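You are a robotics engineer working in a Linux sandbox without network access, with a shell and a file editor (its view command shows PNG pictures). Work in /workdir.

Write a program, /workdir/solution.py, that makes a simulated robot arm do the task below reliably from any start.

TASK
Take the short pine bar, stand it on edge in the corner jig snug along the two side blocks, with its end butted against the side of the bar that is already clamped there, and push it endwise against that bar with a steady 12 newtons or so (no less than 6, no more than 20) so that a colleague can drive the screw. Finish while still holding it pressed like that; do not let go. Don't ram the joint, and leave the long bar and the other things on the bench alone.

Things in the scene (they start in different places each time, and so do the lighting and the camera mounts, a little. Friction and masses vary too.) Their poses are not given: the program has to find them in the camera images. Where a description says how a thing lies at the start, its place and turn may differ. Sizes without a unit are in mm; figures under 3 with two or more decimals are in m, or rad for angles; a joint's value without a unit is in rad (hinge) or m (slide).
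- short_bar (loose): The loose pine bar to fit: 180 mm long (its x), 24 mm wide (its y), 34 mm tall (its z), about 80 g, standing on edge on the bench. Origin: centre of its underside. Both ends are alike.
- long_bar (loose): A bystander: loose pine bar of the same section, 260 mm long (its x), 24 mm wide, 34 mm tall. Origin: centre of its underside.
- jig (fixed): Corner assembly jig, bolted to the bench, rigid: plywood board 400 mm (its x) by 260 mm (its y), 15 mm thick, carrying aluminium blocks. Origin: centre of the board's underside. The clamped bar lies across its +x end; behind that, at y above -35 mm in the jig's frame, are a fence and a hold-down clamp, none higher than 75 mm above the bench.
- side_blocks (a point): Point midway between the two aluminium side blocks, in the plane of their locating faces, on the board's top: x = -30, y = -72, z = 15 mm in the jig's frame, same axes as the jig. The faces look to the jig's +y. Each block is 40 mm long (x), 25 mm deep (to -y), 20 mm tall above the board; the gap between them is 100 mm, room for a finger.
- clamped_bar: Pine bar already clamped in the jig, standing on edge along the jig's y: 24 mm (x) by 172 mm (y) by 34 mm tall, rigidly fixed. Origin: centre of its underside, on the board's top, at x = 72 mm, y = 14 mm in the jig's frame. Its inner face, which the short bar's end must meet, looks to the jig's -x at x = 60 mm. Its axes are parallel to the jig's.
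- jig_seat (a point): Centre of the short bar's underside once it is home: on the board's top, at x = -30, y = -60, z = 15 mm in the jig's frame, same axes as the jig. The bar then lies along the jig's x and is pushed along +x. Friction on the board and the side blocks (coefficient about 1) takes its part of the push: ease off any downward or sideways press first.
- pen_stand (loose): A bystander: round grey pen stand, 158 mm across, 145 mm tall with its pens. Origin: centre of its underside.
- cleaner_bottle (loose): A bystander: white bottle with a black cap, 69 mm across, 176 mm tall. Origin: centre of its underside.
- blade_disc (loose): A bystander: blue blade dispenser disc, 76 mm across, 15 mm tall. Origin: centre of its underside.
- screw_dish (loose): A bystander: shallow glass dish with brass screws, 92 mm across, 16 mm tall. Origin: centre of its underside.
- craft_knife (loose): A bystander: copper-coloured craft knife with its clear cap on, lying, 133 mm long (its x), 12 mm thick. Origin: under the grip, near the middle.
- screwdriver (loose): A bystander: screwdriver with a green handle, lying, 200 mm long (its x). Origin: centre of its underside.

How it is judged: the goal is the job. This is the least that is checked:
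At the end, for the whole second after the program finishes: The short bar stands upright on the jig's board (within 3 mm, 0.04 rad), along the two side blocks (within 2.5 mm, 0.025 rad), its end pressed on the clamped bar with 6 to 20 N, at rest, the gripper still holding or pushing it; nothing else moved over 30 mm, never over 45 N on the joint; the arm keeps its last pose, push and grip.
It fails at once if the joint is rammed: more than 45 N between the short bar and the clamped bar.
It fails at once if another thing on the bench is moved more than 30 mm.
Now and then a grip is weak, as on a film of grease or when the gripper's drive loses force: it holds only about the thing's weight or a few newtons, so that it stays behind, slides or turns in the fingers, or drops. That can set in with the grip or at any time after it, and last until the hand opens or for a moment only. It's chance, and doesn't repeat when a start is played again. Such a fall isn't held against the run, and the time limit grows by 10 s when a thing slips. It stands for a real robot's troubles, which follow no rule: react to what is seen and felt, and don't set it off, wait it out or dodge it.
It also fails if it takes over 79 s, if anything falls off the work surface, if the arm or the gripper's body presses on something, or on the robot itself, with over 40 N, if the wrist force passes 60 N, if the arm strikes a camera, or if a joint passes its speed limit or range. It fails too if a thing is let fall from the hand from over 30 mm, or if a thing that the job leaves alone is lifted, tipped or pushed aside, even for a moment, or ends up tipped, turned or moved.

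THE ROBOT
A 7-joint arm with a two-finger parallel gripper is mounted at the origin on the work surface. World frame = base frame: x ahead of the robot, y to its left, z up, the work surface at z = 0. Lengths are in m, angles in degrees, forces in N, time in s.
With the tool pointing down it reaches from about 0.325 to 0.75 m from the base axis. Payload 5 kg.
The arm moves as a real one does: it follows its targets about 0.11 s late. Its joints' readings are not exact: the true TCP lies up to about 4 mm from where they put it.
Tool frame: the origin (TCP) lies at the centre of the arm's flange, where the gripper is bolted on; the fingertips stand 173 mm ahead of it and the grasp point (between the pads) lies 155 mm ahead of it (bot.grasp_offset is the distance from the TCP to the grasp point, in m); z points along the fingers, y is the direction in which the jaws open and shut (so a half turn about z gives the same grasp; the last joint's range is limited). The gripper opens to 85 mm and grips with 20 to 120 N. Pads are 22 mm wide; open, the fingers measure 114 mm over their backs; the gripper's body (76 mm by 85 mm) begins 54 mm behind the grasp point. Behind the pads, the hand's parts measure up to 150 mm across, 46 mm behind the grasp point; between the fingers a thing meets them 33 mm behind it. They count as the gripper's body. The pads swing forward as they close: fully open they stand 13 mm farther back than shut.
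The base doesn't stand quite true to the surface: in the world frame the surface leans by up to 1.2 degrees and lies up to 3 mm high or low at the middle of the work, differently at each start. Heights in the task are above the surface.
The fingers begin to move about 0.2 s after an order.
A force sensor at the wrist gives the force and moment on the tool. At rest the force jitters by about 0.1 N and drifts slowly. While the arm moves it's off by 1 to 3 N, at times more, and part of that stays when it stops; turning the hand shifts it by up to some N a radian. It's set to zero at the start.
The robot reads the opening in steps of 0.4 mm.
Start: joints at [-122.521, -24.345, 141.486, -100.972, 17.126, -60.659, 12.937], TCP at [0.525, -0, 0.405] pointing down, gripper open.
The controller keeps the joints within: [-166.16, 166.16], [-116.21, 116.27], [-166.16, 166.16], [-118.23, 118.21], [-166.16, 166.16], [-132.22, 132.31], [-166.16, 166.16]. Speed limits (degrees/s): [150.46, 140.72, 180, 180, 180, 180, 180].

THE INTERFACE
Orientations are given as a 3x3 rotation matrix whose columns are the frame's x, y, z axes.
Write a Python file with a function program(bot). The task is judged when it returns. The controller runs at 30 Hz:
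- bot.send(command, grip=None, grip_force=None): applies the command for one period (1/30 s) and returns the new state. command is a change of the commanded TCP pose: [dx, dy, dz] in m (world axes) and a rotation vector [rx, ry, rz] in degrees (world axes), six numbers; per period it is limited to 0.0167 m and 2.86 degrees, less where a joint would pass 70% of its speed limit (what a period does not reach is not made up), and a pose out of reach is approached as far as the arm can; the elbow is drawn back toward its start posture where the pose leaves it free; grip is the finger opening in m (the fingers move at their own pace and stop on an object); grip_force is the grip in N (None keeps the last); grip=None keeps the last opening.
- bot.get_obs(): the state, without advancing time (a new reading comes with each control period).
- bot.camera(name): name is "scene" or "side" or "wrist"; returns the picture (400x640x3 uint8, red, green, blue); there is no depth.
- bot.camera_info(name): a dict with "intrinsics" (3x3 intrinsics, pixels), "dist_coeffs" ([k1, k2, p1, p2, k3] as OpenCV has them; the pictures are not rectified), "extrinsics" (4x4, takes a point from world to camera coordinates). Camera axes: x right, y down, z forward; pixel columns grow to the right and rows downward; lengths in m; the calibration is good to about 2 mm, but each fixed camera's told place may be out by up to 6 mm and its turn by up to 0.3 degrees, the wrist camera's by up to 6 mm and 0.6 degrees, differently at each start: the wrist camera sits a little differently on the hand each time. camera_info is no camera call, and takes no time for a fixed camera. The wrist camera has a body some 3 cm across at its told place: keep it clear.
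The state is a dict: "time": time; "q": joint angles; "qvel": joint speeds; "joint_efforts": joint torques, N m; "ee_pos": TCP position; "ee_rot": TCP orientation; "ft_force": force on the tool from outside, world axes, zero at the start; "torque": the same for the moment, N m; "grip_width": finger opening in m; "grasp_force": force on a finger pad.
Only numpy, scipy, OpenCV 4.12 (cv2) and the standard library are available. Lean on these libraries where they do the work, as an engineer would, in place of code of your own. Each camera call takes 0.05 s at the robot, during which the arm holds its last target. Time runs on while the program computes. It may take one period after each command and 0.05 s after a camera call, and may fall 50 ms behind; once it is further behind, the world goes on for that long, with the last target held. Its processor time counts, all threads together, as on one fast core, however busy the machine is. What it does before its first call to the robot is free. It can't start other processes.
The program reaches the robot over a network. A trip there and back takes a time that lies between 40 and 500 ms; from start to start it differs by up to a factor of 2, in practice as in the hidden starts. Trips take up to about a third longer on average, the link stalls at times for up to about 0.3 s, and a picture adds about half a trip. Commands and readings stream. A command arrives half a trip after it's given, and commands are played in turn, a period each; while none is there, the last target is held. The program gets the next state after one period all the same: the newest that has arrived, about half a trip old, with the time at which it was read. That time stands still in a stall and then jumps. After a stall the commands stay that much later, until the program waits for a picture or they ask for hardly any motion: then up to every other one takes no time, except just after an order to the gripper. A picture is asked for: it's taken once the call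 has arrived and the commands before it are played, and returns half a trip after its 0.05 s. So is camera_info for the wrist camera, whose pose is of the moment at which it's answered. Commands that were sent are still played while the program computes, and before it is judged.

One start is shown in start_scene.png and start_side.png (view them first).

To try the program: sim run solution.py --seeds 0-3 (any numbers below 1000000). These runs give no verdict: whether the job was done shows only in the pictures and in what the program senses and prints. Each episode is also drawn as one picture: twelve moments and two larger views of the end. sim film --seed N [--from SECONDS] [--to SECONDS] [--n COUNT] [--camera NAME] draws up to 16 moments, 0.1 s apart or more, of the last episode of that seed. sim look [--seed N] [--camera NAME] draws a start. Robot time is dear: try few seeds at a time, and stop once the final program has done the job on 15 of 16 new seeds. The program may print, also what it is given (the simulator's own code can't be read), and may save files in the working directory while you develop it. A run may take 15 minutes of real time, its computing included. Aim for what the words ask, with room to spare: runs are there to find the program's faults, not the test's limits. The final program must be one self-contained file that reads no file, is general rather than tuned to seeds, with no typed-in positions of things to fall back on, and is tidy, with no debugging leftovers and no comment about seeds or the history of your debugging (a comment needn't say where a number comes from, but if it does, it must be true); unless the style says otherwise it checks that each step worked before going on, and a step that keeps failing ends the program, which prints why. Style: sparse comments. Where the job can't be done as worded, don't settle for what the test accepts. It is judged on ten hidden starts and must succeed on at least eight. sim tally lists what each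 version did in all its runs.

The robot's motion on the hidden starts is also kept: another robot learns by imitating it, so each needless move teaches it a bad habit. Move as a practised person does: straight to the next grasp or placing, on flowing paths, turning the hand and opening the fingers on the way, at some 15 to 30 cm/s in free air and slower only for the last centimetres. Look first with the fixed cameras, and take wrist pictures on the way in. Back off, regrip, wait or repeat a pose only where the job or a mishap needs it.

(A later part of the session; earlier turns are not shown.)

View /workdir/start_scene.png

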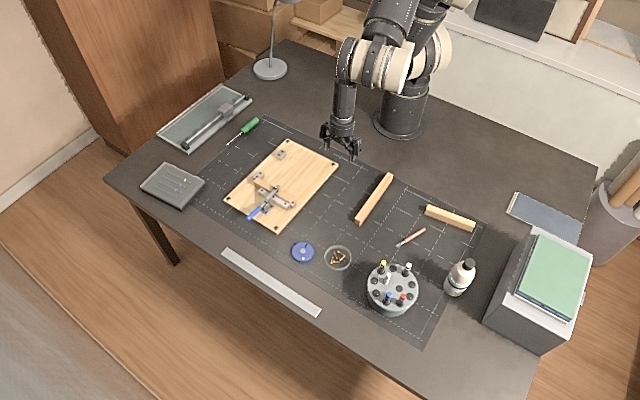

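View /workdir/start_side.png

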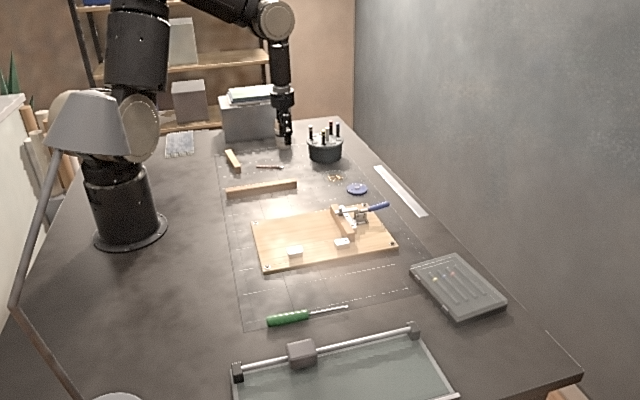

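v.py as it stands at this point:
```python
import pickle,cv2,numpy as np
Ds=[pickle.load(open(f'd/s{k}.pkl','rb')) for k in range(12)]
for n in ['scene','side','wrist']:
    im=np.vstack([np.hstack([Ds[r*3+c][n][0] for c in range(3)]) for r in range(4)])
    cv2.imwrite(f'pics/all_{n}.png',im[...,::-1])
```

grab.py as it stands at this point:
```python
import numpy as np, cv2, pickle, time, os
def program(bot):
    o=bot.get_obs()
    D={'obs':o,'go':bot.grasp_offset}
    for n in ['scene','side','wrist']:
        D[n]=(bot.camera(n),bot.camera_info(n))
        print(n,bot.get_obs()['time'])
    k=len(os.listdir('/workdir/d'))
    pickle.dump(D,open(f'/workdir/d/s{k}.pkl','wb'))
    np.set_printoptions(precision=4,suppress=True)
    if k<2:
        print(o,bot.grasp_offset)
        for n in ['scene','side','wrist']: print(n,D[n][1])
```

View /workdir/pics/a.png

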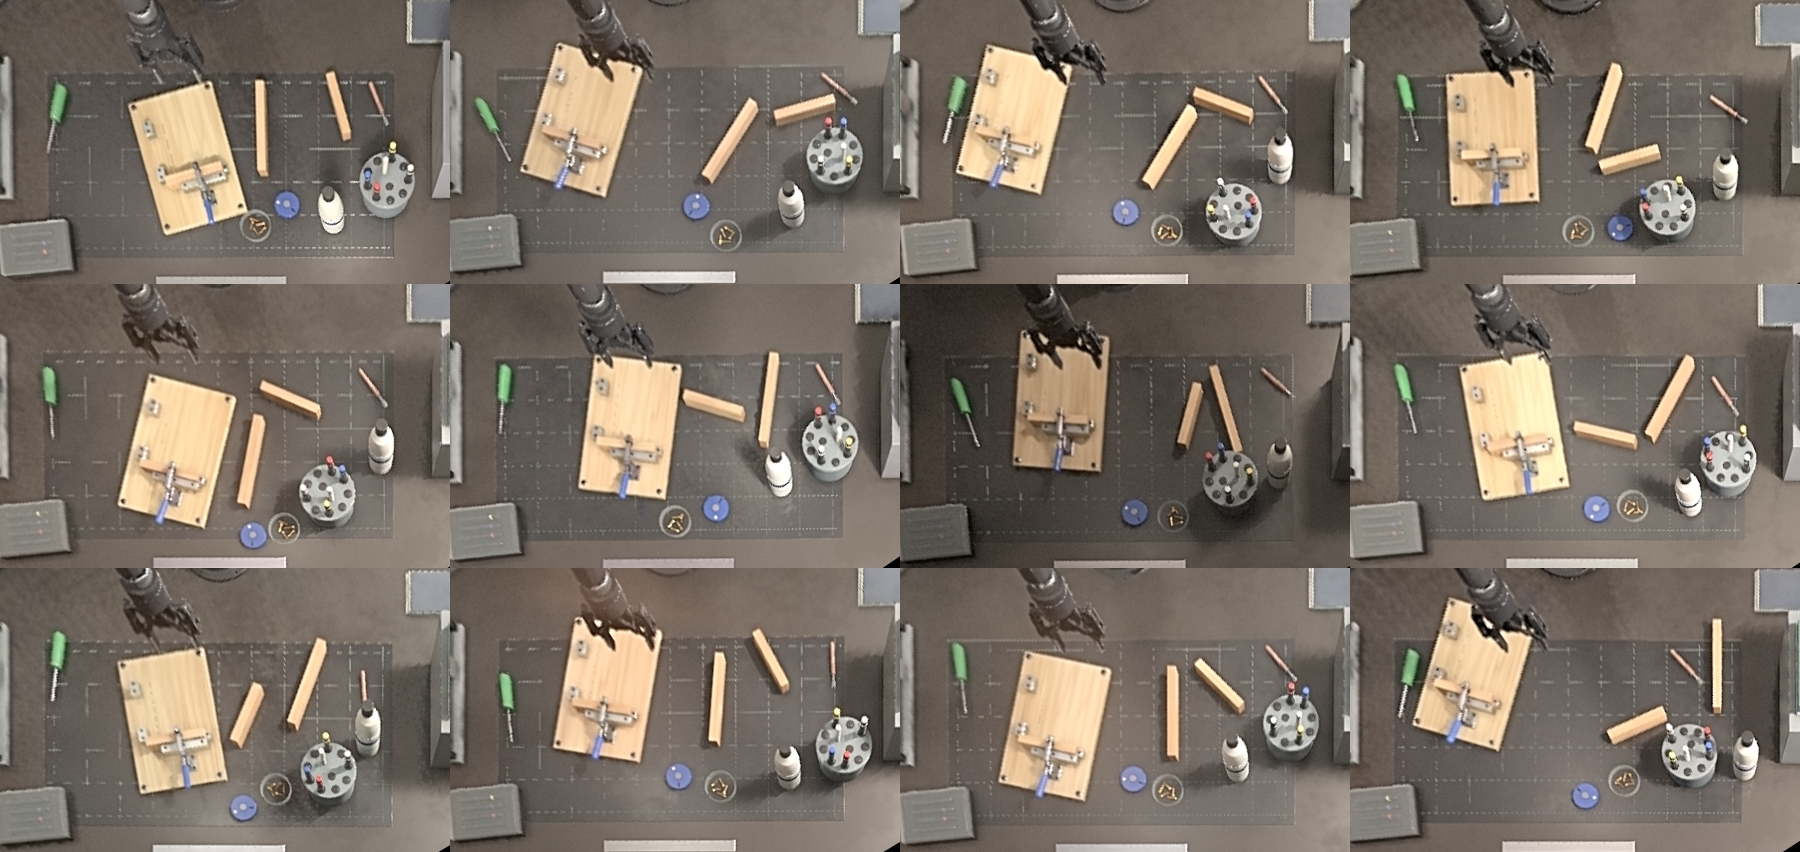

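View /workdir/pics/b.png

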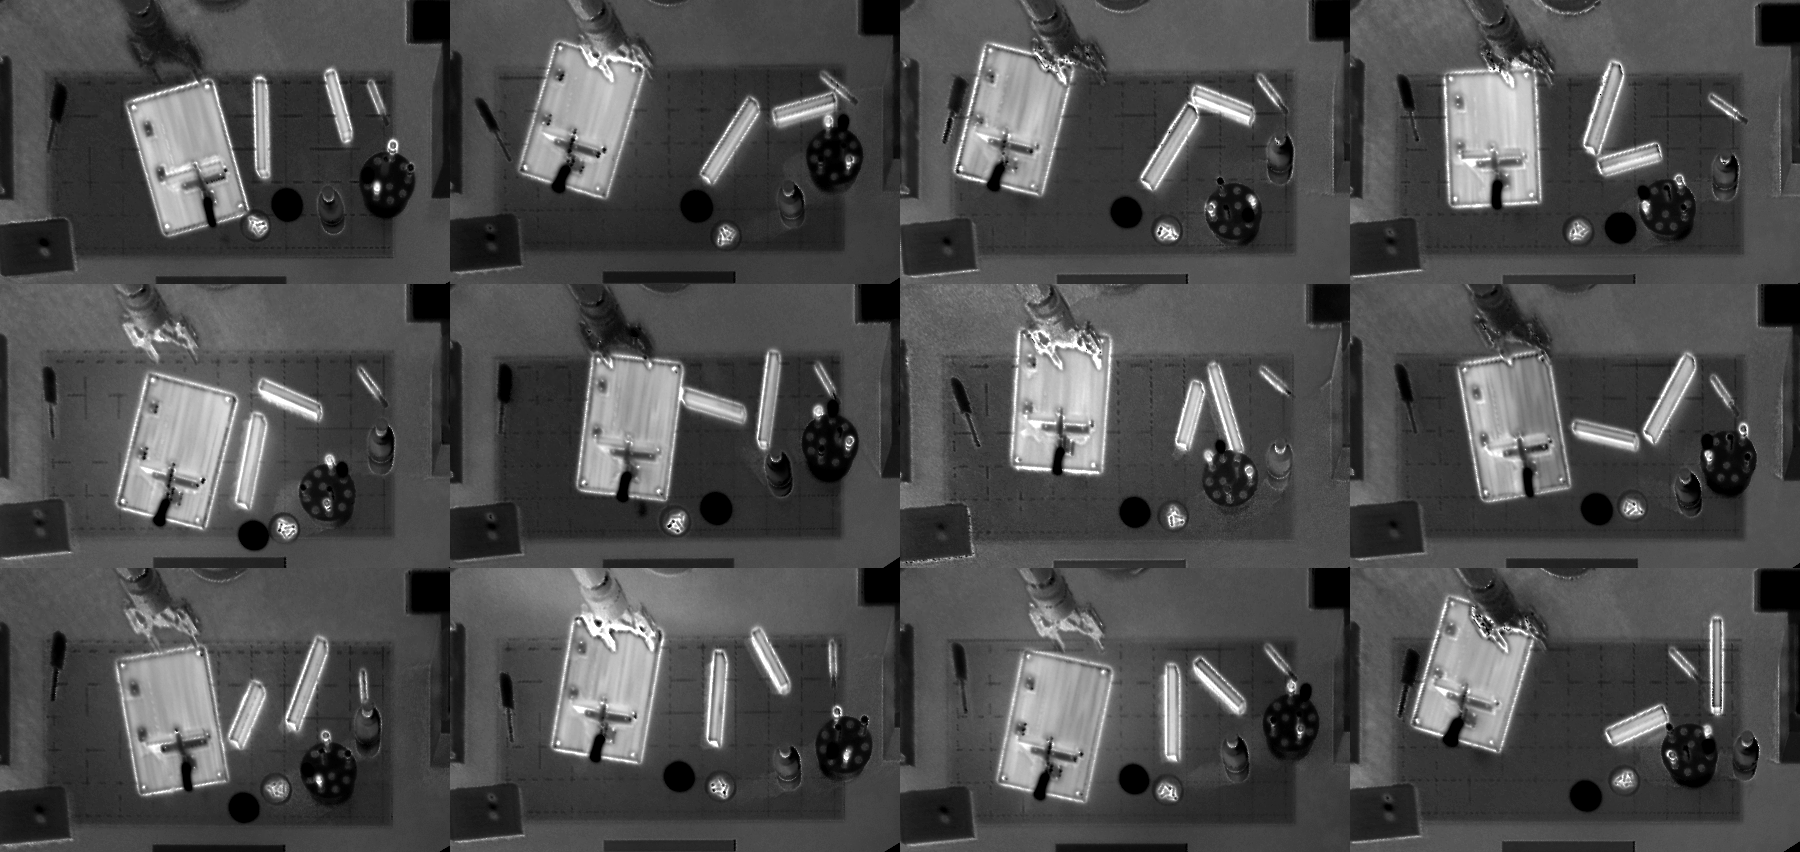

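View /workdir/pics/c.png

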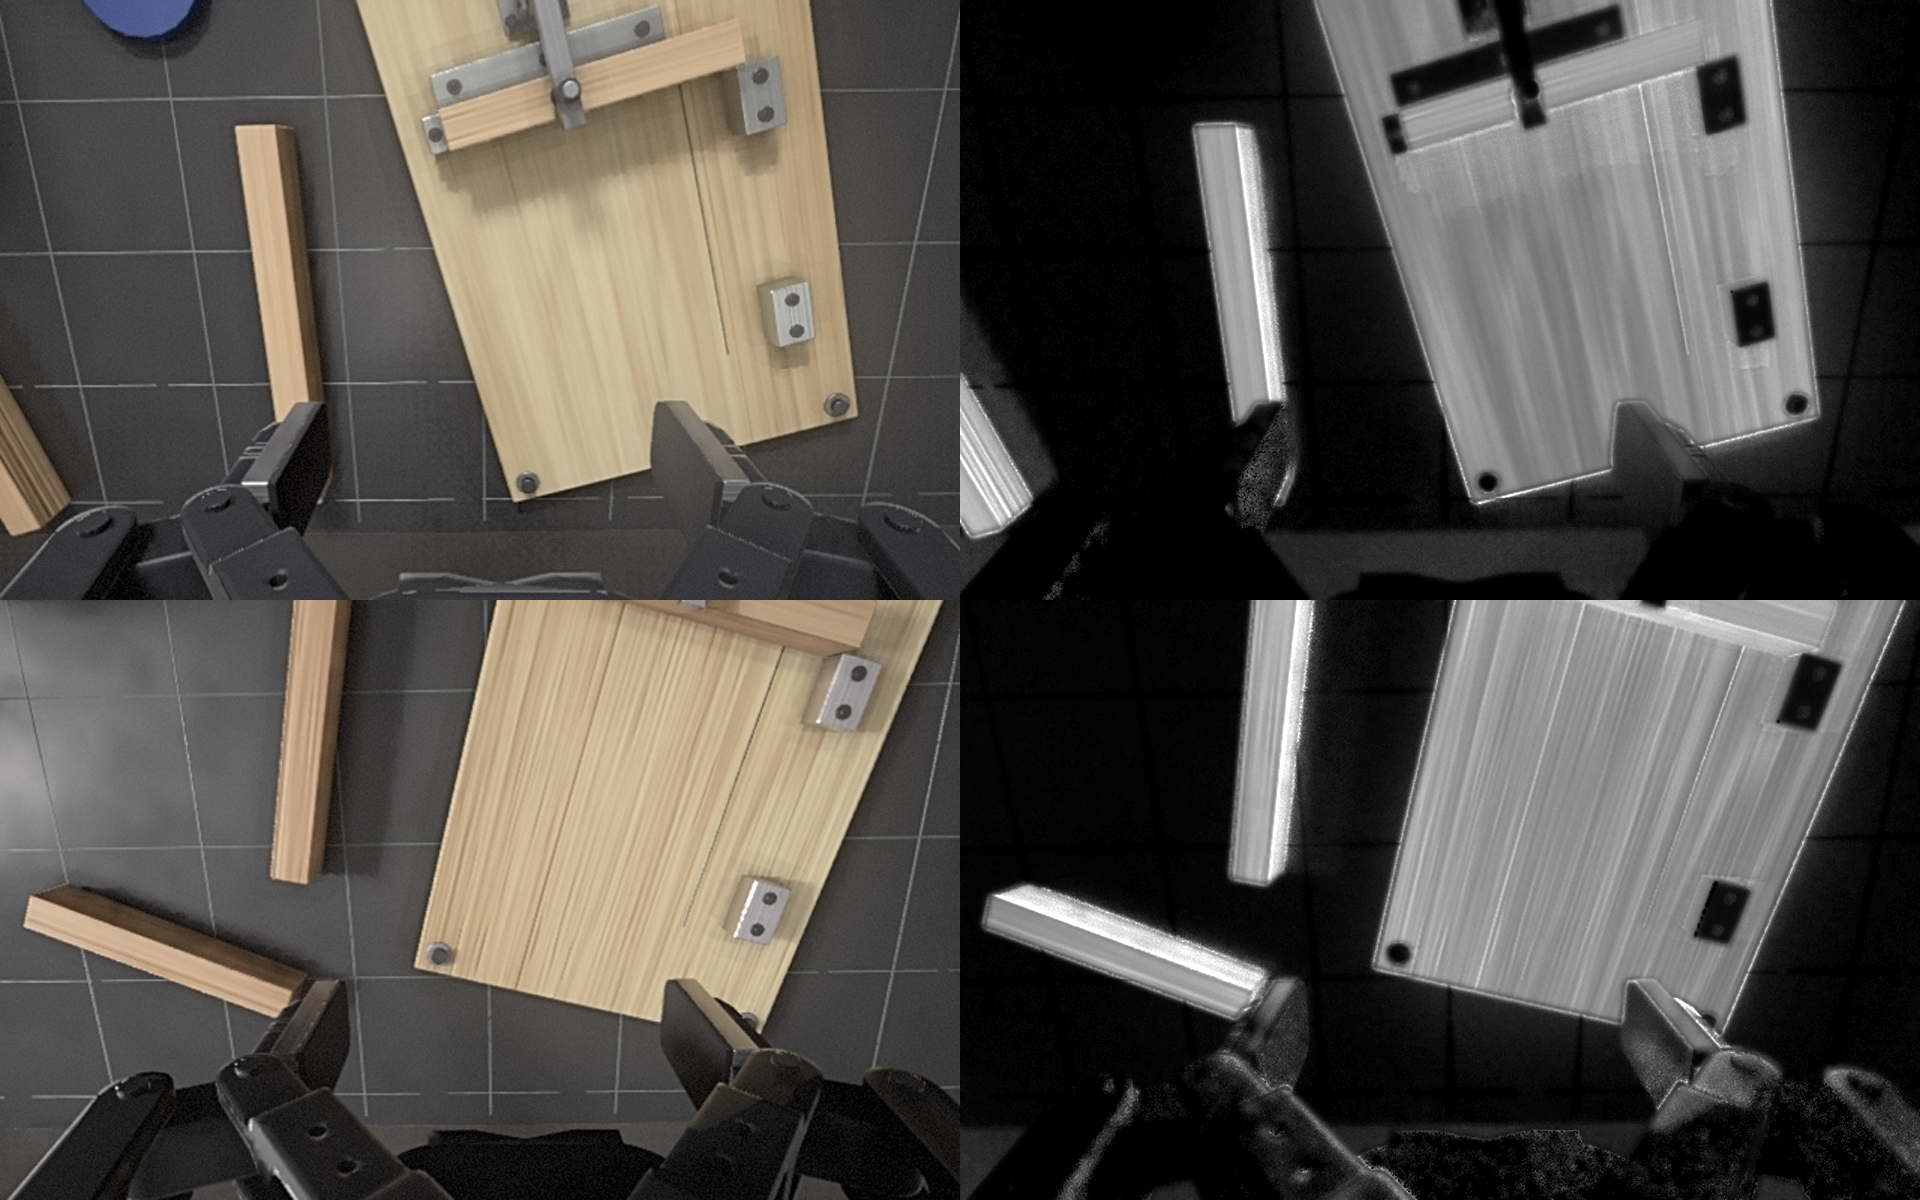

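```bash
cd /workdir; cat > vis.py <<'E'
"""Fit the short pine bar into the corner jig and hold it pressed against the clamped bar."""
import itertools

import cv2
import numpy as np

cv2.setNumThreads(1)

DT = 1 / 30
BAR = np.array([0.180, 0.024, 0.034])
LONG_BAR = np.array([0.260, 0.024, 0.034])
BOARD = np.array([0.400, 0.260, 0.015])
SEAT = np.array([-0.030, -0.060, 0.015])
TIP = 0.173
PAD_SWING = 0.013
PAD_WIDTH = 0.022
UP = np.array([0.0, 0.0, 1.0])
DOWN = np.diag([1.0, -1.0, -1.0, 1.0])


class Failure(Exception):
    pass


# ---------------------------------------------------------------- geometry

def rot(v):
    return cv2.Rodrigues(np.asarray(v, float))[0]


def rotvec(R):
    return Rotation.from_matrix(R).as_rotvec()


def frame(p=(0, 0, 0), r=(0, 0, 0)):
    T = np.eye(4)
    T[:3, :3] = r if np.ndim(r) == 2 else rot(r)
    T[:3, 3] = p
    return T


def inv(T):
    return frame(-T[:3, :3].T @ T[:3, 3], T[:3, :3].T)


def apply(T, P):
    return np.asarray(P) @ T[:3, :3].T + T[:3, 3]


def heading(T):
    return np.arctan2(T[1, 0], T[0, 0])


def wrap(a):
    return (a + np.pi) % (2 * np.pi) - np.pi


def box(size, base=(0, 0, 0)):
    """Lower and upper corner of a box, given the centre of its underside."""
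    size = np.asarray(size)
    low = base - size * [0.5, 0.5, 0]
    return np.array([low, low + size])


def box_edges(b, eye):
    """Edges seen from eye, as (end, end, whether on the outline, whether on the top)."""
    facing = [eye < b[0], eye > b[1]]
    for k, si, sj in itertools.product(range(3), (0, 1), (0, 1)):
        i, j = [a for a in range(3) if a != k]
        seen = int(facing[si][i]) + int(facing[sj][j])
        if seen:
            ends = b.copy()
            ends[:, i], ends[:, j] = b[si, i], b[sj, j]
            yield ends[0], ends[1], seen == 1, k != 2 and sj == 1


def hidden(b, eye, P, margin=0.0):
    """Whether the box lies between the eye and each point."""
    d = P - eye + 1e-12
    t0, t1 = (b[0] - margin - eye) / d, (b[1] + margin - eye) / d
    enter, leave = np.minimum(t0, t1).max(1), np.maximum(t0, t1).min(1)
    return (enter < leave) & (enter < 0.995) & (leave > 0)


SIDE_BLOCKS = [box((0.040, 0.025, 0.020), (x, -0.0845, 0.015)) for x in (-0.100, 0.040)]
CLAMPED_BAR = box((0.024, 0.172, 0.034), (0.072, 0.014, 0.015))
CLAMP = np.array([[0.050, -0.035, 0.015], [0.200, 0.115, 0.075]])


# ---------------------------------------------------------------- vision

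class View:
    def __init__(self, name, image, info, hand=None, opening=None):
        self.name, self.hand, self.opening = name, hand, opening
        self.K, self.dist, self.E = (np.asarray(info[k], float) for k in ("intrinsics", "dist_coeffs", "extrinsics"))
        self.rgb = image.astype(np.float32)
        self.red = np.ascontiguousarray(self.rgb[..., 0])
        self.warm = self.red - self.rgb[..., 2]

    def project(self, T, P):
        C = apply(T, P)
        xy = C[:, :2] / np.maximum(C[:, 2:], 0.01)
        r2 = np.minimum((xy ** 2).sum(1, keepdims=True), 2.0)
        k1, k2, _, _, k3 = self.dist
        return xy * (1 + r2 * (k1 + r2 * (k2 + r2 * k3))) * self.K[[0, 1], [0, 1]] + self.K[:2, 2]


def sample(image, uv):
    return cv2.remap(image, uv.astype(np.float32), None, cv2.INTER_LINEAR, borderMode=cv2.BORDER_REPLICATE)


def strongest_step(image, uv, normal, reach, span):
    """Offset along each normal at which the image falls most, and the size of that fall."""
    s = np.arange(-reach - span, reach + span + 0.01, 0.5)
    line = uv[:, None] + s[:, None] * normal[:, None]
    along = normal[:, None, ::-1] * [1, -1]
    profile = sum(sample(image, line + k * along) for k in (-1, 0, 1)) / 3
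    n = round(4 * span)
    fall = profile[:, :-n] - profile[:, n:]
    best = fall.argmax(1)
    i, rows = np.clip(best, 1, fall.shape[1] - 2), np.arange(len(uv))
    a, b, c = (fall[rows, i + k] for k in (-1, 0, 1))
    offset = (i + np.clip((a - c) / (2 * (a - 2 * b + c) - 1e-6), -1, 1)) * 0.5 - reach
    return offset, np.where(best == i, b, 0)


class Scene:
    """Poses of the bench, the jig and the bars, fitted to picture edges together with the cameras' errors."""

    SPREAD = {
        "bench": [0.003, 0.010, 0.010],
        "jig": [0.02, 0.02, 0.1],
        "long": [0.02, 0.02, 0.1],
        "bar": [0.02, 0.02, 1e-4, 1e-4, 1e-4, 0.1],
        "scene": [0.004] * 3 + [0.004] * 3,
        "side": [0.004] * 3 + [0.004] * 3,
        "wrist": [0.0035] * 3 + [0.005] * 3,
        "arm": [0.001] * 3 + [0.0015] * 3,
        "bloom": [0.5, 0.5, 0.3],
    }
    CAMERAS = ["scene", "side", "wrist"]

    def __init__(self):
        ends = np.cumsum([len(s) for s in self.SPREAD.values()])
        self.at = {k: np.arange(e - len(s), e) for (k, s), e in zip(self.SPREAD.items(), ends)}
        self.x = np.zeros(ends[-1])
        self.cov = np.diag(np.concatenate(list(self.SPREAD.values())) ** 2)
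        self.bar_guess = np.eye(4)
        self.bar_size = BAR
        self.held = False
        self.support = {}

    def reset(self, key, value=0.0, spread=None):
        i = self.at[key]
        self.x[i] = value
        self.cov[i, :] = self.cov[:, i] = 0
        self.cov[i, i] = np.square(self.SPREAD[key] if spread is None else spread)

    def place_bar(self, guess, held=False, size=BAR, spread=None):
        """Restart the short bar's estimate from a pose on the bench, or in the hand if held."""
        self.bar_guess, self.held, self.bar_size = guess, held, size
        self.reset("bar", spread=spread)

    def pose(self, body, x=None, hand=None):
        x = self.x if x is None else x
        if body == "hand":
            return hand @ frame(*x[self.at["arm"]].reshape(2, 3))
        if body == "bench":
            z, roll, pitch = x[self.at["bench"]]
            return frame((0.5, 0, z), (roll, pitch, 0)) @ frame((-0.5, 0, 0))
        v = x[self.at[body]]
        if body == "bar":
            return self.pose("hand" if self.held else "bench", x, hand) @ self.bar_guess @ frame(v[:3], v[3:])
        return self.pose("bench", x) @ frame((v[0], v[1], 0), (0, 0, v[2]))

    def bar_in_hand(self):
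        return self.bar_guess @ frame(*self.x[self.at["bar"]].reshape(2, 3))

    def camera(self, view, x=None):
        x = self.x if x is None else x
        E = frame(*x[self.at[view.name]].reshape(2, 3)) @ view.E
        return E @ view.hand @ inv(self.pose("hand", x, view.hand)) if view.name == "wrist" else E

    def to_camera(self, view, body, x=None):
        return self.camera(view, x) @ self.pose(body, x, view.hand)

    def solids(self, view):
        half = view.opening / 2
        hand = [box((0.08, 0.15, 0.10)), box((0.08, 0.08, 0.4), (0, 0, -0.4))]
        for s in (-1, 1):
            hand += [box((0.026, 0.018, 0.075), (0, s * (half + 0.008), TIP - 0.075)),
                     box((0.040, 0.045, 0.040), (0, s * (half + 0.018), 0.095))]
        return {"jig": [box(BOARD), CLAMPED_BAR, CLAMP, *SIDE_BLOCKS], "long": [box(LONG_BAR)],
                "bar": [box(self.bar_size)], "hand": hand}

    def edge_points(self, view, body, b, top_only=False):
        """Unhidden points on a box's outline, with their pixels, outward normals and edge numbers."""
        T = self.to_camera(view, body)
        P, step, edge = [], [], []
        for k, (p, q, outline, top) in enumerate(box_edges(b, inv(T)[:3, 3])):
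            pixels = np.linalg.norm(np.diff(view.project(T, [p, q]), axis=0))
            if (top if top_only else outline) and pixels > 5:
                n = int(np.clip(pixels / 4, 3, 30))
                inset = min(0.3, 3 / pixels)
                P += list(np.linspace(p + (q - p) * inset, q - (q - p) * inset, n))
                step += [(q - p) * 0.01] * n
                edge += [k] * n
        P, step = np.reshape(P, (-1, 3)), np.reshape(step, (-1, 3))
        uv = view.project(T, P)
        normal = (view.project(T, P + step) - uv)[:, ::-1] * [1, -1]
        normal /= np.linalg.norm(normal, axis=1, keepdims=True) + 1e-12
        centre = b.mean(0)
        if top_only:
            centre[2] = b[1, 2]
        normal *= np.sign(((uv - view.project(T, [centre])) * normal).sum(1))[:, None]
        keep = ((uv > 4) & (uv < np.array(view.red.shape[::-1]) - 5)).all(1)
        for other, boxes in self.solids(view).items():
            To = inv(self.to_camera(view, other))
            Q = apply(To @ T, P)
            for solid in boxes:
                if other != body or not np.allclose(solid, b):
                    keep &= ~hidden(solid, To[:3, 3], Q, 0.0 if other == body else 0.002)
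        return P[keep], uv[keep], normal[keep], np.array(edge, int)[keep]

    def match(self, view, bodies, reach):
        """Pair model edges with picture edges: wood against the bench, aluminium against wood."""
        wrist, fine = view.name == "wrist", reach <= 3
        wood = view.red + view.warm if fine else view.warm
        parts = [(k, self.solids(view)[k][0], wood, False) for k in bodies]
        if wrist and "jig" in bodies and reach <= 8:
            parts += [("jig", b, -view.warm, True) for b in SIDE_BLOCKS]
        found = []
        for body, b, image, top_only in parts:
            P, uv, normal, edge = self.edge_points(view, body, b, top_only)
            if not len(P):
                continue
            offset, fall = strongest_step(image, uv, normal, reach if wrist else max(2, reach / 3), 1 if fine else 1.5)
            good = fall > (14 if fine else 8)
            if not top_only:
                self.support[view.name, body] = [np.mean((good & (abs(offset) < 2))[edge == k]) for k in np.unique(edge)]
            sigma = (0.4 if wrist and not top_only else 0.8) * np.sqrt(np.maximum(np.bincount(edge)[edge] / 3, 1))
            bloom = 0.0 if top_only else 1.0
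            found.append((view, body, P[good], (uv + offset[:, None] * normal)[good], normal[good], sigma[good], bloom))
        return found

    def match_pads(self, view):
        """Find the open fingertips, which tell how the wrist camera sits on the hand."""
        T = self.to_camera(view, "hand")
        t = np.linspace(0, 1, 8)[:, None]
        w, h, z = view.opening / 2, PAD_WIDTH / 2, TIP - PAD_SWING
        P, inner = [], []
        for s in (-1, 1):
            for p, q, into in [((0.8 * h, w, z), (-0.4 * h, w, z), (0, 1, 0)),
                               ((h, w + 0.001, z), (h, w + 0.006, z), (-1, 0, 0)),
                               ((-h, w, z - 0.008), (-h, w, z - 0.022), (1, 0, 0))]:
                P.append((p + t * np.subtract(q, p)) * [1, s, 1])
                inner.append(P[-1] + np.multiply(into, [1e-3, s * 1e-3, 0]))
        P = np.array(P)
        uv = view.project(T, P.reshape(-1, 3)).reshape(6, 8, 2)
        normal = np.gradient(uv, axis=1)[..., ::-1] * [1, -1]
        normal /= np.linalg.norm(normal, axis=2, keepdims=True)
        P, uv, normal = P.reshape(-1, 3), uv.reshape(-1, 2), normal.reshape(-1, 2)
        normal *= np.sign(((uv - view.project(T, np.concatenate(inner))) * normal).sum(1))[:, None]
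        dark = -60 * np.log(cv2.GaussianBlur(view.red, (0, 0), 0.7) + 20)
        shifts = np.mgrid[-26:27, -26:27].reshape(2, -1).T[:, None]
        best = (-np.inf, None)
        for scale in np.linspace(0.94, 1.06, 9):
            tried = uv.mean(0) + (uv - uv.mean(0)) * scale + shifts
            score = np.clip(sample(dark, tried - 1.5 * normal) - sample(dark, tried + 1.5 * normal), -10, 25).sum(1)
            if score.max() > best[0]:
                best = score.max(), tried[score.argmax()]
        offset, fall = strongest_step(-view.red, best[1], normal, 3, 1)
        good = fall > 8
        return [(view, "hand", P[good], (best[1] + offset[:, None] * normal)[good], normal[good],
                 np.full(good.sum(), 1.5), 0.0)]

    def residual(self, m, x):
        view, body, P, uv, normal, sigma, bloom = m
        gap = ((view.project(self.to_camera(view, body, x), P) - uv) * normal).sum(1)
        return gap + bloom * x[self.at["bloom"][self.CAMERAS.index(view.name)]]

    def jacobian(self, m, r):
        view, body = m[:2]
        J = np.zeros((len(r), len(self.x)))
        keys = {view.name, "bloom"} | (set() if body == "hand" else {body, "bench", "arm"})
        for i in np.concatenate([self.at[k] for k in keys]):
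            x = self.x.copy()
            x[i] += 1e-6
            J[:, i] = (self.residual(m, x) - r) / 1e-6
        return J

    def fit(self, views, bodies, reaches=(16, 8, 3, 3), fixed=()):
        self.reset("arm")
        prior, information = self.x.copy(), np.linalg.inv(self.cov)
        for reach in reaches:
            matches = [m for v in views for m in self.match(v, bodies, reach)] + list(fixed)
            r0 = [self.residual(m, self.x) for m in matches]
            if not matches:
                return
            J = np.vstack([self.jacobian(m, r) for m, r in zip(matches, r0)])
            r0, sigma = np.concatenate(r0), np.concatenate([m[5] for m in matches])
            dx = np.zeros_like(prior)
            for scale in np.geomspace(reach, max(0.8, reach / 8), 6):
                weight = 1 / (sigma * (1 + ((r0 + J @ dx) / (2 * scale)) ** 2)) ** 2
                H = J.T @ (weight[:, None] * J) + information
                dx = np.linalg.solve(H, information @ (prior - self.x) - J.T @ (weight * r0))
            self.x += dx
        self.cov = np.linalg.inv(H)


CELL = 0.004
GRID = np.mgrid[0.15:0.86:CELL, -0.58:0.60:CELL].transpose(1, 2, 0)


def top_view(scene, view, image, height):
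    P = np.dstack([GRID, np.full(GRID.shape[:2], height)]).reshape(-1, 3)
    return sample(image, view.project(scene.to_camera(view, "bench"), P).reshape(GRID.shape))


def rectangle(points, pose, length, width):
    local = (points - pose[:2]) @ rot((0, 0, pose[2]))[:2, :2]
    return np.clip((np.array([length, width]) / 2 - abs(local)).min(-1) / CELL + 0.5, 0, 1).astype(np.float32)


def best_match(plan, template, radius, yaws):
    """Score and pose (x, y, yaw) at which the template fits the plan best."""
    n = int(radius / CELL)
    points = np.mgrid[-n:n + 1, -n:n + 1].transpose(1, 2, 0) * CELL
    best = (-np.inf, None)
    for yaw in yaws:
        score = cv2.filter2D(plan, -1, template(points, np.array([0, 0, yaw])), borderType=cv2.BORDER_REPLICATE)
        cell = np.unravel_index(score.argmax(), score.shape)
        if score[cell] > best[0]:
            best = score[cell], np.append(GRID[cell], yaw)
    return best


def wood_plan(scene, view, height):
    """Top view in which wood is near 1 and the bench near 0."""
    warm = top_view(scene, view, view.warm, height)
    bench, wood = np.percentile(warm, [45, 93])
    return np.clip(((warm - bench) / (wood - bench) - 0.25) / 0.5, 0, 1).astype(np.float32)


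def find_jig(scene, view):
    plan = wood_plan(scene, view, BOARD[2])

    def board(points, pose):
        return 2 * rectangle(points, pose, *BOARD[:2]) - rectangle(points, pose, *BOARD[:2] + 0.04)

    _, pose = best_match(plan, board, 0.27, np.radians(np.arange(0, 180, 7.5)))
    score, pose = best_match(plan, board, 0.27, pose[2] + np.radians([-2.5, 0, 2.5]))
    if score < 0.6 * BOARD[0] * BOARD[1] / CELL ** 2:
        raise Failure("the jig is not to be seen")
    # The metal fence and clamp mark the +x end.
    axis = np.array([np.cos(pose[2]), np.sin(pose[2]), 0])
    ahead, behind = ((plan * rectangle(GRID, pose + s * 0.12 * axis, 0.10, 0.12)).sum() for s in (1, -1))
    pose[2] = wrap(pose[2] + np.pi * (ahead > behind))
    return pose


def find_bar(plan, length, rim):
    def bar(points, pose):
        return (1 + rim) * rectangle(points, pose, length, 0.028) - rim * rectangle(points, pose, length + 0.03, 0.028)

    _, pose = best_match(plan, bar, length / 2 + 0.02, np.radians(np.arange(0, 180, 6)))
    score, pose = best_match(plan, bar, length / 2 + 0.02, pose[2] + np.radians([-4, -2, 0, 2, 4]))
    return score * CELL ** 2 / (length * 0.028), pose


def survey(views):
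    scene = Scene()
    overhead, _, wrist = views
    jig = find_jig(scene, overhead)
    plan = wood_plan(scene, overhead, BAR[2] * 0.6) * (1 - rectangle(GRID, jig, *BOARD[:2] + 0.02))
    plan = cv2.morphologyEx(plan, cv2.MORPH_OPEN, np.ones((4, 4)), anchor=(-1,-1)) if 0 else plan
    s1, long_bar = find_bar(plan, LONG_BAR[0], 0.3)
    score, bar = find_bar(plan * (1 - rectangle(GRID, long_bar, LONG_BAR[0] + 0.01, 0.05)), BAR[0], 0.3)
    print('scores',s1,score)
    if score < 0.5:
        raise Failure("the short bar is not to be seen")
    scene.reset("jig", jig)
    scene.reset("long", long_bar)
    scene.place_bar(frame((*bar[:2], 0), (0, 0, bar[2])))
    pads = scene.match_pads(wrist)
    scene.fit(views, ["jig", "long", "bar"], (20, 12, 8, 3, 3), pads)
    scene.pads=pads
    return scene
E
sed -i 's/^import numpy as np/import numpy as np\nfrom scipy.spatial.transform import Rotation/' vis.py
cat > t1.py <<'E'
import pickle,cv2,numpy as np,time,sys
from vis import *
np.set_printoptions(precision=1,suppress=True,linewidth=200)
def overlay(sc,v,bodies=('jig','long','bar'),z=1.5,pads=()):
    im=cv2.resize(v.rgb.astype('u1'),None,fx=z,fy=z,interpolation=cv2.INTER_CUBIC)
    def px(u): return tuple(np.round(((u+.5)*z-.5)*16).astype(int).tolist())
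    for b in bodies:
        T=sc.to_camera(v,b)
        for i,s in enumerate(sc.solids(v)[b]):
            if i==2: continue
            for p,q,o,t in box_edges(s,inv(T)[:3,3]):
                for u in v.project(T,np.linspace(p,q,25)): cv2.circle(im,px(u),10,(0,255,0) if b!='bar' else (255,0,0),-1,cv2.LINE_AA,4)
    for m in pads:
        for u in m[3]: cv2.circle(im,px(u),12,(255,255,0),-1,cv2.LINE_AA,4)
        for u in v.project(sc.to_camera(v,'hand'),m[2]): cv2.circle(im,px(u),10,(255,0,255),-1,cv2.LINE_AA,4)
    return im[...,::-1]
if __name__=='__main__':
  out=[]
  for k in range(12):
    D=pickle.load(open(f'd/s{k}.pkl','rb'));o=D['obs']
    t=time.process_time()
    V=[View(n,*D[n],frame(o['ee_pos'],o['ee_rot']),o['grip_width']) for n in Scene.CAMERAS]
    sc=survey(V)
    print(k,round(time.process_time()-t,2),*[f"{n} {sc.x[sc.at[n]]*1000}" for n in ['bench','wrist','scene','side','bloom']])
    print('   pad',sc.residual(sc.pads[0],sc.x).std(),len(sc.pads[0][2]),{a:round(np.mean(b),1) for a,b in sc.support.items()})
    out.append(overlay(sc,V[2],pads=sc.pads))
  print(np.sqrt(np.diag(sc.cov))*1000)
  for j in range(3): cv2.imwrite(f'pics/o{j}.png',np.vstack([np.hstack(out[j*4+r*2:j*4+r*2+2]) for r in range(2)]))
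E
OMP_NUM_THREADS=1 python3 t1.py
```

View /workdir/pics/o0.png

```text
scores 0.9572253035442843 0.9443166495729534
0 1.96 bench [-1.2 -1.3 20.4] wrist [-5.9  4.2 -0.8 -4.9 -0.9 -2.5] scene [-1.2  1.2 -1.  -1.9  0.2 -0.3] side [ 1.8 -0.9  2.  -0.4  2.4  0.9] bloom [ -30.8 -244.3 -142.5]
   pad 0.6756235554613387 34 {('scene', 'jig'): np.float64(1.0), ('scene', 'long'): np.float64(1.0), ('scene', 'bar'): np.float64(1.0), ('side', 'jig'): np.float64(0.8), ('side', 'long'): np.float64(1.0), ('side', 'bar'): np.float64(1.0), ('wrist', 'jig'): np.float64(1.0), ('wrist', 'long'): np.float64(1.0), ('wrist', 'bar'): np.float64(1.0)}
scores 0.986764156310768 0.9751091489479655
1 1.96 bench [1.1 8.8 6.8] wrist [ 1.   5.  -2.9 -3.4 -0.3 -2.3] scene [ 0.9 -2.5  0.8  3.2  1.8  2.2] side [ 1.5 -2.3  1.3  3.3  1.3  0.8] bloom [  13.  -552.6 -262. ]
   pad 1.3854305388778962 43 {('scene', 'jig'): np.float64(1.0), ('scene', 'long'): np.float64(1.0), ('scene', 'bar'): np.float64(1.0), ('side', 'jig'): np.float64(0.6), ('side', 'long'): np.float64(0.8), ('side', 'bar'): np.float64(0.5), ('wrist', 'jig'): np.float64(1.0), ('wrist', 'long'): np.float64(1.0), ('wrist', 'bar'): np.float64(0.6)}
scores 0.9871846586875208 0.9807662868369666
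2 1.95 bench [-1.2  9.7 -7.7] wrist [-0.5  6.   2.3 -3.5  2.2  2.4] scene [ 2.3  0.9  3.1 -2.9  3.7  0.8] side [ 1.7 -2.4 -0.7  5.3  1.8 -0.4] bloom [ -24.9 -848.7  -41.8]
   pad 1.0667159442197687 42 {('scene', 'jig'): np.float64(1.0), ('scene', 'long'): np.float64(1.0), ('scene', 'bar'): np.float64(1.0), ('side', 'jig'): np.float64(0.6), ('side', 'long'): np.float64(0.6), ('side', 'bar'): np.float64(0.6), ('wrist', 'jig'): np.float64(1.0), ('wrist', 'long'): np.float64(0.9), ('wrist', 'bar'): np.float64(1.0)}
scores 0.9688529554386061 0.9677691629067773
3 1.96 bench [ -4.6   9.9 -11.4] wrist [-0.8  2.3 -1.7 -4.  -3.1 -0.8] scene [-0.3  0.2 -0.5 -2.1 -1.7  0.4] side [ 3.5  0.6  0.4 -1.4  5.8 -0.1] bloom [  63.8 -498.5 -601.8]
   pad 1.1777222123841227 46 {('scene', 'jig'): np.float64(1.0), ('scene', 'long'): np.float64(0.8), ('scene', 'bar'): np.float64(1.0), ('side', 'jig'): np.float64(0.6), ('side', 'long'): np.float64(0.9), ('side', 'bar'): np.float64(0.7), ('wrist', 'jig'): np.float64(1.0), ('wrist', 'long'): np.float64(1.0), ('wrist', 'bar'): np.float64(0.9)}
scores 0.9805075363716581 0.9582288348899474
4 1.57 bench [ 2.2 -6.7 14.2] wrist [-1.4 -2.1  4.7 -1.6  0.3 -4.4] scene [ 0.1 -1.3  1.2  1.6 -0.1  3. ] side [-0.  -2.7  0.4  3.5  0.7  2.1] bloom [  19.3 -852.   -43.5]
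   pad 0.35053192747222073 38 {('scene', 'jig'): np.float64(1.0), ('scene', 'long'): np.float64(0.9), ('scene', 'bar'): np.float64(0.9), ('side', 'jig'): np.float64(0.8), ('side', 'long'): np.float64(0.7), ('side', 'bar'): np.float64(0.6), ('wrist', 'jig'): np.float64(1.0), ('wrist', 'long'): np.float64(0.9), ('wrist', 'bar'): np.float64(0.9)}
scores 0.9505519551317115 0.974727842572426
5 1.73 bench [-1.7 13.6  5. ] wrist [ 0.3 -2.5  2.1 -1.4  0.7  0.7] scene [-1.3 -1.  -1.   1.  -1.8  0.1] side [-0.5 -0.7 -0.4  3.4  0.   1.8] bloom [  31.3   35.8 -295. ]
   pad 1.047227544014216 45 {('scene', 'jig'): np.float64(1.0), ('scene', 'long'): np.float64(1.0), ('scene', 'bar'): np.float64(1.0), ('side', 'jig'): np.float64(0.8), ('side', 'long'): np.float64(1.0), ('side', 'bar'): np.float64(1.0), ('wrist', 'jig'): np.float64(1.0), ('wrist', 'long'): np.float64(1.0), ('wrist', 'bar'): np.float64(1.0)}
scores 0.9658175218686625 0.9780217494283403
6 1.71 bench [ 1.4  1.2 10.4] wrist [-0.   3.2 -3.2 -5.1  1.3 -3. ] scene [-0.8 -0.2  2.1 -0.3 -1.7  1.7] side [ 0.1 -2.1  0.5  2.3  2.9  2.3] bloom [-183.6 -209.6 -333. ]
   pad 1.396885590862973 47 {('scene', 'jig'): np.float64(1.0), ('scene', 'long'): np.float64(0.9), ('scene', 'bar'): np.float64(0.8), ('side', 'jig'): np.float64(0.8), ('side', 'long'): np.float64(0.8), ('side', 'bar'): np.float64(0.8), ('wrist', 'jig'): np.float64(1.0), ('wrist', 'long'): np.float64(1.0), ('wrist', 'bar'): np.float64(0.8)}
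scores 0.9828476122693046 0.9760326181080132
7 1.61 bench [ 0.5 -5.2 10.2] wrist [ 0.8  2.5 -0.7 -3.8  1.5 -2.1] scene [ 1.8  0.7 -0.1 -0.7  2.8  2. ] side [-2.2 -1.5  1.8  0.9 -1.9  0.9] bloom [  19.5   -3.9 -335.7]
   pad 1.1702382286420558 42 {('scene', 'jig'): np.float64(1.0), ('scene', 'long'): np.float64(0.1), ('scene', 'bar'): np.float64(1.0), ('side', 'jig'): np.float64(0.6), ('side', 'long'): np.float64(0.6), ('side', 'bar'): np.float64(0.8), ('wrist', 'jig'): np.float64(1.0), ('wrist', 'long'): np.float64(0.6), ('wrist', 'bar'): np.float64(0.9)}
scores 0.9776428879167025 0.9791867341846228
8 1.57 bench [-1.2 -7.7  4.8] wrist [-3.7  3.5  0.1 -5.4  2.8 -1.6] scene [-0.9 -0.3  2.2 -1.4 -1.9  3.5] side [0.7 0.5 1.7 0.7 1.6 2.2] bloom [ -50.6 -732.8 -236.4]
   pad 1.0209434177830743 40 {('scene', 'jig'): np.float64(1.0), ('scene', 'long'): np.float64(0.8), ('scene', 'bar'): np.float64(0.9), ('side', 'jig'): np.float64(0.8), ('side', 'long'): np.float64(0.6), ('side', 'bar'): np.float64(0.5), ('wrist', 'jig'): np.float64(1.0), ('wrist', 'long'): np.float64(0.9), ('wrist', 'bar'): np.float64(0.7)}
scores 0.9624305396125867 0.9546290144383434
9 1.61 bench [-2.2  9.9 -4.4] wrist [-3.2  1.7 -0.9 -2.   0.8 -3.1] scene [ 1.  -1.   1.8  0.8  2.7  5.7] side [-0.7 -1.4 -0.3  3.8 -1.7  0.1] bloom [-110.3 -501.6  -62.5]
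   pad 1.1236013862234357 40 {('scene', 'jig'): np.float64(1.0), ('scene', 'long'): np.float64(0.8), ('scene', 'bar'): np.float64(1.0), ('side', 'jig'): np.float64(0.7), ('side', 'long'): np.float64(0.4), ('side', 'bar'): np.float64(0.7), ('wrist', 'jig'): np.float64(1.0), ('wrist', 'long'): np.float64(1.0), ('wrist', 'bar'): np.float64(1.0)}
scores 0.9775081787585884 0.9367981600382971
10 1.56 bench [ 0.2  5.2 11.3] wrist [-5.   4.1  4.1 -5.2 -1.  -4.2] scene [ 0.1  0.8  1.9 -1.2  1.2  3.9] side [-0.8 -3.4 -0.5  5.6 -1.5  0.7] bloom [  19.  -575.7 -281.5]
   pad 0.8868792279537338 47 {('scene', 'jig'): np.float64(1.0), ('scene', 'long'): np.float64(0.8), ('scene', 'bar'): np.float64(0.8), ('side', 'jig'): np.float64(0.7), ('side', 'long'): np.float64(0.5), ('side', 'bar'): np.float64(0.6), ('wrist', 'jig'): np.float64(1.0), ('wrist', 'long'): np.float64(0.9), ('wrist', 'bar'): np.float64(1.0)}
scores 0.760101541815387 0.9842325068478073
11 1.51 bench [-10.4 -29.3 -12.9] wrist [-1.2  6.6  3.7  1.9 11.1 -0.1] scene [-5.8 -4.4  2.5  7.1 -6.3  3.6] side [ 1.1 -3.1 -0.5  8.   0.7  1. ] bloom [  266.1  -407.  -1026.9]
   pad 0.9470017889383794 47 {('scene', 'jig'): np.float64(0.5), ('scene', 'long'): np.float64(1.0), ('scene', 'bar'): np.float64(1.0), ('side', 'jig'): np.float64(0.9), ('side', 'long'): np.float64(0.8), ('side', 'bar'): np.float64(0.7), ('wrist', 'jig'): np.float64(1.0), ('wrist', 'bar'): np.float64(0.8)}
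[  1.5   3.    5.5   1.7   2.1   4.9   2.7   2.    8.8   1.5   1.7   0.1   0.1   0.1   3.7   3.3   3.3   3.6   2.4   2.4   3.2   3.1   3.4   3.5   2.1   2.2   3.5   0.6   0.7   0.5   4.6   3.8   2.5
   1.    1.    1.    1.5   1.5   1.4 146.2 166.8 168.5]
```

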